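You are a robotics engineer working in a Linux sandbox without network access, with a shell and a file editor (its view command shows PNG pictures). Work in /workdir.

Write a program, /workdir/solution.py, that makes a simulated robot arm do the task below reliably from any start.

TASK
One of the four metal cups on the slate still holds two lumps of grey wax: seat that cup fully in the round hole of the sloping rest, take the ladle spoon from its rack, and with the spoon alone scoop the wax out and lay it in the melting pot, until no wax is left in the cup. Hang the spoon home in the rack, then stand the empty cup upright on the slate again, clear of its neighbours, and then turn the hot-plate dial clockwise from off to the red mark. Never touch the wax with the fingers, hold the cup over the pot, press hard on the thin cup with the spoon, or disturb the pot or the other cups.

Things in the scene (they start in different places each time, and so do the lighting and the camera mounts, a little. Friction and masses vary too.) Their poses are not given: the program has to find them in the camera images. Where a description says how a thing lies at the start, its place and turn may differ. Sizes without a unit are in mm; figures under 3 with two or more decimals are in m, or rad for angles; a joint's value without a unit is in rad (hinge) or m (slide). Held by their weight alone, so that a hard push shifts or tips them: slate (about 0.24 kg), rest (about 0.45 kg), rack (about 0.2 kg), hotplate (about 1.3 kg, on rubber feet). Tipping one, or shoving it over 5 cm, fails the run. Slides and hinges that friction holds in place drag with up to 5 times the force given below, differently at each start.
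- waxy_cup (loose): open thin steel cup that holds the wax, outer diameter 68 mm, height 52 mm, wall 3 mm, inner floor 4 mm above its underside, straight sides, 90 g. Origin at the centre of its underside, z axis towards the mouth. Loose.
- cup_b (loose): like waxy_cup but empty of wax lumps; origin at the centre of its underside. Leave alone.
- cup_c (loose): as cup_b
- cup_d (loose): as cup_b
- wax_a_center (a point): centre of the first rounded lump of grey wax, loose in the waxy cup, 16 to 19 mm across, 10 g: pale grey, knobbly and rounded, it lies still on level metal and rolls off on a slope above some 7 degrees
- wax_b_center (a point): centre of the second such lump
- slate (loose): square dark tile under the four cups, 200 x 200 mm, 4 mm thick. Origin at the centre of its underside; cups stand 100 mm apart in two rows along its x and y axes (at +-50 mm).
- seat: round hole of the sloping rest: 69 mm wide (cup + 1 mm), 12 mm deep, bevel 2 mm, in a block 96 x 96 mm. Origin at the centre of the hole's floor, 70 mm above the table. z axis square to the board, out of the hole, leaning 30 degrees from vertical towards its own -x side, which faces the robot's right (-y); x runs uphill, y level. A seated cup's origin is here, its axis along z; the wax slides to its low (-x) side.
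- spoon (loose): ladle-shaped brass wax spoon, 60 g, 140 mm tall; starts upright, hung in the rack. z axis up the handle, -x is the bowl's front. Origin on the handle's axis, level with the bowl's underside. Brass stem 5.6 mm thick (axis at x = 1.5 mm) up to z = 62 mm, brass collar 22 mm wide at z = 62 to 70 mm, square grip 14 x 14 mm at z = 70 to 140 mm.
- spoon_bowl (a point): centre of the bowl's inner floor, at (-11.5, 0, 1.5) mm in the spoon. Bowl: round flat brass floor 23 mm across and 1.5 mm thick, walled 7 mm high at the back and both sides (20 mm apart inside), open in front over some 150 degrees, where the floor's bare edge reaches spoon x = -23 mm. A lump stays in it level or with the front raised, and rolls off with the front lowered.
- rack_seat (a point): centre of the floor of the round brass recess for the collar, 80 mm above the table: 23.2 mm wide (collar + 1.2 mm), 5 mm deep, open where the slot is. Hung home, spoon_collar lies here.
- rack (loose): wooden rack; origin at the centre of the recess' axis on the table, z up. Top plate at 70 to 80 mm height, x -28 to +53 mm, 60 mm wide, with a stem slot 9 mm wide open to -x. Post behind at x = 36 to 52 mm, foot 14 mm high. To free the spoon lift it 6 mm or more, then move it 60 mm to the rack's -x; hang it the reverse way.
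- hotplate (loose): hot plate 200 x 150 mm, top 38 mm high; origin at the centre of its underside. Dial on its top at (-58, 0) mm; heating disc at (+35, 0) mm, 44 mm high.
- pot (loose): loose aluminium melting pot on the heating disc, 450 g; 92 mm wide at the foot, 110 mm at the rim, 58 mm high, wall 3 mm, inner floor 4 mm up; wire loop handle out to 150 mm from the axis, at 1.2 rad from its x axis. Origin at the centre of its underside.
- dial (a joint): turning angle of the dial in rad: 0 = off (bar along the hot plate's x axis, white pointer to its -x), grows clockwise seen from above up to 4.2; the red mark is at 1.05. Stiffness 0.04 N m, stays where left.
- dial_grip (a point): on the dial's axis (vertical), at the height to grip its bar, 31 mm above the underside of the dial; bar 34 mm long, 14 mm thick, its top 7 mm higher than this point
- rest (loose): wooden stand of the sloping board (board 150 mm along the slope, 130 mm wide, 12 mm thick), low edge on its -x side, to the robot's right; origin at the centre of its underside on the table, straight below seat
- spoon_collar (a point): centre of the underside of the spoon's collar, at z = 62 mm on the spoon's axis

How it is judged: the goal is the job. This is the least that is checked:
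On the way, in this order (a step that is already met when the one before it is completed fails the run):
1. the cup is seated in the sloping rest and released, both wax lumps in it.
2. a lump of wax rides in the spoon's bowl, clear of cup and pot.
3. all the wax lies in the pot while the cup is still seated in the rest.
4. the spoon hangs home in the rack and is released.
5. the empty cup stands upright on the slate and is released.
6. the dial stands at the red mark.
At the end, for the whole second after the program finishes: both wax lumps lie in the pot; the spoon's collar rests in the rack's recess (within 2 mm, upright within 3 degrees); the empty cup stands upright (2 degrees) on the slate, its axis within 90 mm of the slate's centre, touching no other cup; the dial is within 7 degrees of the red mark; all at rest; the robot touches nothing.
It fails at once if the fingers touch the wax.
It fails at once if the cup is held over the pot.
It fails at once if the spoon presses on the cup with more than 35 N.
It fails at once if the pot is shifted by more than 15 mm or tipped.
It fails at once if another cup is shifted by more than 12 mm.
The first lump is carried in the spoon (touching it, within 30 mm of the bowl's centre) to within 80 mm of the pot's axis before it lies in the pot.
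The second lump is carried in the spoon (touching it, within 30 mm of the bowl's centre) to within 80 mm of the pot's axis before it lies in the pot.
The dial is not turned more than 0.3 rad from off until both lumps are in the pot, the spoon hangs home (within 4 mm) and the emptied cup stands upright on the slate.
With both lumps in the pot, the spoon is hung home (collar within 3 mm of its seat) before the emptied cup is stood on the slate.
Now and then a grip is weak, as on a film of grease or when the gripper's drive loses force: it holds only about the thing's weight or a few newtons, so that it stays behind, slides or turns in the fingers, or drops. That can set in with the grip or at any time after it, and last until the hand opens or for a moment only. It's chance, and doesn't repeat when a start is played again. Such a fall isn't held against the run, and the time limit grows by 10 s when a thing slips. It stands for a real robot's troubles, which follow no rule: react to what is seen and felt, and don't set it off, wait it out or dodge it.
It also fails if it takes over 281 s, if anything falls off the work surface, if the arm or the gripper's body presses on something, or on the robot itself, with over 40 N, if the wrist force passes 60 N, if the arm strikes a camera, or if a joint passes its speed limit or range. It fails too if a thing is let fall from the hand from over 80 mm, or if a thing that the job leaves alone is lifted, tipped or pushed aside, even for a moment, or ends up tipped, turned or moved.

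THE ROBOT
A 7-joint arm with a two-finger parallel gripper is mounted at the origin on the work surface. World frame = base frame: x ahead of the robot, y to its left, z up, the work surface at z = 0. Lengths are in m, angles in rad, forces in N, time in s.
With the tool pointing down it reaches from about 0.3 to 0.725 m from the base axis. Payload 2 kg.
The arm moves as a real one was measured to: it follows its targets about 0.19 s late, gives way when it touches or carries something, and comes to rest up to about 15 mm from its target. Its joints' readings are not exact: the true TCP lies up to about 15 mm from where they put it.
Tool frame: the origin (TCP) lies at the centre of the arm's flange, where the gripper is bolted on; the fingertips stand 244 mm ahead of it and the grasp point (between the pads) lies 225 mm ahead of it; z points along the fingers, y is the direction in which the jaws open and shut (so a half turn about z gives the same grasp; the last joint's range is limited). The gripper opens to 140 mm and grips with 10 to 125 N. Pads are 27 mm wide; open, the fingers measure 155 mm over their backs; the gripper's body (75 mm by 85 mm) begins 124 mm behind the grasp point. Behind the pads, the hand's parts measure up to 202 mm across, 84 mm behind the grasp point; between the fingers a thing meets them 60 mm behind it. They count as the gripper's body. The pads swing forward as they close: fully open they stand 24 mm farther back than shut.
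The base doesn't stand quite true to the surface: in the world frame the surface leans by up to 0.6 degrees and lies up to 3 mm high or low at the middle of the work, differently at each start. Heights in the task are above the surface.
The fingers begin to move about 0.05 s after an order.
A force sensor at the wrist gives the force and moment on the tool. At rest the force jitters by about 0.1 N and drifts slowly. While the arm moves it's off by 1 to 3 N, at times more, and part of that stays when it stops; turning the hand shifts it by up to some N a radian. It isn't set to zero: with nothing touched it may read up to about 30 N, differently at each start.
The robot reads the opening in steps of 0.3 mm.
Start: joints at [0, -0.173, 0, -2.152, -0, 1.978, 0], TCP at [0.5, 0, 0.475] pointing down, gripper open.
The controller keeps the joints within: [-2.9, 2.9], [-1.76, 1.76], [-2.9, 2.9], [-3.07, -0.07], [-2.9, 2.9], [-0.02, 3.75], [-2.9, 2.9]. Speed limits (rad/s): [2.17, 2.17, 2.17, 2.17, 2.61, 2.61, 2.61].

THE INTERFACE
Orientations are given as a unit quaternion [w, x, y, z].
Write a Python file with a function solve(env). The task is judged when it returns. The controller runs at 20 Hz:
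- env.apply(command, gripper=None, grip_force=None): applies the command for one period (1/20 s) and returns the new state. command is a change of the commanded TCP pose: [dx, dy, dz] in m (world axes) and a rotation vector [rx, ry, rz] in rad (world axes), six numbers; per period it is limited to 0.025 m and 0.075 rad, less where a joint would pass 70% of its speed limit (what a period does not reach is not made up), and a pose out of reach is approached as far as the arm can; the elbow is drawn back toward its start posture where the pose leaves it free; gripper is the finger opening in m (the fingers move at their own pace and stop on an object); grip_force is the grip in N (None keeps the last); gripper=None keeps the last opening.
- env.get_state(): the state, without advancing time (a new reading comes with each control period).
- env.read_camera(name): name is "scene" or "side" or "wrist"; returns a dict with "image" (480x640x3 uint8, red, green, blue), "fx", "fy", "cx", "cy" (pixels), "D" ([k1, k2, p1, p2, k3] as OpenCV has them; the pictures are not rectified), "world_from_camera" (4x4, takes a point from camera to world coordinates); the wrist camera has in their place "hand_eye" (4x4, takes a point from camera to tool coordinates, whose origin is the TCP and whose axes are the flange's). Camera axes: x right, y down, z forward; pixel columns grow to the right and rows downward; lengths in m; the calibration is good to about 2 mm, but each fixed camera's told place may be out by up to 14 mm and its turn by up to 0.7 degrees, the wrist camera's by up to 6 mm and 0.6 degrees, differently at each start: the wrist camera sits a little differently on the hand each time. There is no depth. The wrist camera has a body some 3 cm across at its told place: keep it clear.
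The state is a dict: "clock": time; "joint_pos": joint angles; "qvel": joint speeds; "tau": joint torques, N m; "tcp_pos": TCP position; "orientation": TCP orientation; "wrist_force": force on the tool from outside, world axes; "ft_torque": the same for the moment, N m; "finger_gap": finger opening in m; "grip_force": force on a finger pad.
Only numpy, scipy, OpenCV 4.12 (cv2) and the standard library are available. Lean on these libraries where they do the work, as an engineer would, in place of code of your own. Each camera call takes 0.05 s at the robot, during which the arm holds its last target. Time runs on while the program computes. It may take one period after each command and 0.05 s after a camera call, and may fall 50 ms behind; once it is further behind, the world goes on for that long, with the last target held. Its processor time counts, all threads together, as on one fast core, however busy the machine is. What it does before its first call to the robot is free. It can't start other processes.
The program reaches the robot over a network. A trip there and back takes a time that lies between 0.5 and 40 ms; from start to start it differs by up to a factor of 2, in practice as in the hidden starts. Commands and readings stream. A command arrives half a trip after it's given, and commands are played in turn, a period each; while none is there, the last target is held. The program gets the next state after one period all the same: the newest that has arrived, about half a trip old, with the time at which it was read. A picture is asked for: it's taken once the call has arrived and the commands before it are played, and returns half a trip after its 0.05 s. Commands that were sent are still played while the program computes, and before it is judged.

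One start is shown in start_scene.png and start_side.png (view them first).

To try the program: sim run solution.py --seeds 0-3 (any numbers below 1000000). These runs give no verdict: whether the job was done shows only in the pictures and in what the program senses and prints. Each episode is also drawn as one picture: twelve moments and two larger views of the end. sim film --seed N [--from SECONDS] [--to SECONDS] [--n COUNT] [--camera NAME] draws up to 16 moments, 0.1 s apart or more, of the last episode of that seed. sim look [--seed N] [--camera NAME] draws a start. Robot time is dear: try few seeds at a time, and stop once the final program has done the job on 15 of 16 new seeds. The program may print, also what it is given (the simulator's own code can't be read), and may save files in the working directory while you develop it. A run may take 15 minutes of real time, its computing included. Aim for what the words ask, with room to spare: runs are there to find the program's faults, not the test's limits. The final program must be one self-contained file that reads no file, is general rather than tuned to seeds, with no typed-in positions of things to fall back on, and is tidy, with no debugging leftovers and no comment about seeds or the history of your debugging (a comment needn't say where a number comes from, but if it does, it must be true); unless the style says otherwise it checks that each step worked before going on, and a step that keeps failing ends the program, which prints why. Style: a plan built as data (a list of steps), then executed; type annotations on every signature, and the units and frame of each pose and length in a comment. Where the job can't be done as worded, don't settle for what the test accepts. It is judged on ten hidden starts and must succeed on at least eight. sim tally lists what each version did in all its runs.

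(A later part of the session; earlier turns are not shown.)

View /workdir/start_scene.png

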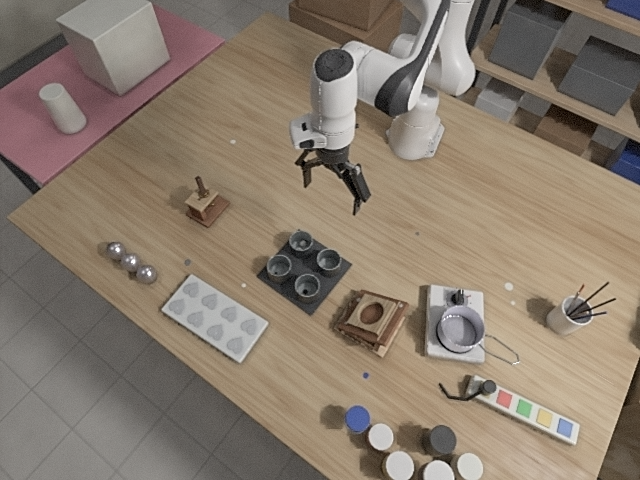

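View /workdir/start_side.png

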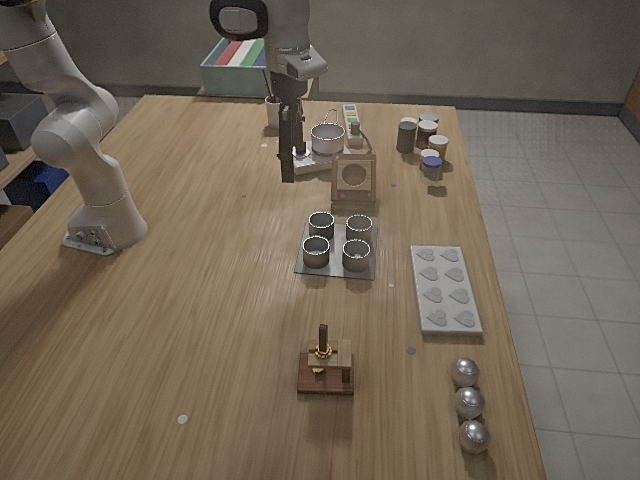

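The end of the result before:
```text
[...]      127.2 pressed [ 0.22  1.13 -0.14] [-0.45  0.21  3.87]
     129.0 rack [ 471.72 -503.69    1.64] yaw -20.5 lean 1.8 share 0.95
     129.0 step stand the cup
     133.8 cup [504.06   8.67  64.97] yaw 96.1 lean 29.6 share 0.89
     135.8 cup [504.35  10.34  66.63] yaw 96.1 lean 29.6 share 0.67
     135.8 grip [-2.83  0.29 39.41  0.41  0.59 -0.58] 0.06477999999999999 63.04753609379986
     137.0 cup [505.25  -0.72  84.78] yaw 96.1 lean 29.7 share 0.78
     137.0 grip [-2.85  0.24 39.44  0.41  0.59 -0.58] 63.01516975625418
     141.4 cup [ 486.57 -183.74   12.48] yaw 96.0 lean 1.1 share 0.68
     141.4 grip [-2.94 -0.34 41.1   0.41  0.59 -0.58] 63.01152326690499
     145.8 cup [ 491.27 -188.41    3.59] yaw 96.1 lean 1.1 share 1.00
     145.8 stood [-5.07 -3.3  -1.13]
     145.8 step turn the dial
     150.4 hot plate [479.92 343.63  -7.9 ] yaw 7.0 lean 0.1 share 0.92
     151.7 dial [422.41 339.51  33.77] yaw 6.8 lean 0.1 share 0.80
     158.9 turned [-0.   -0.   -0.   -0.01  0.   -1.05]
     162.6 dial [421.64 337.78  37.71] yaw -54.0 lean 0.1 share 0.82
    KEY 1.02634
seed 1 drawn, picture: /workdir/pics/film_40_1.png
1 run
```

View /workdir/m.png

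View /workdir/m2.png

View /workdir/pics/film_40_1.png

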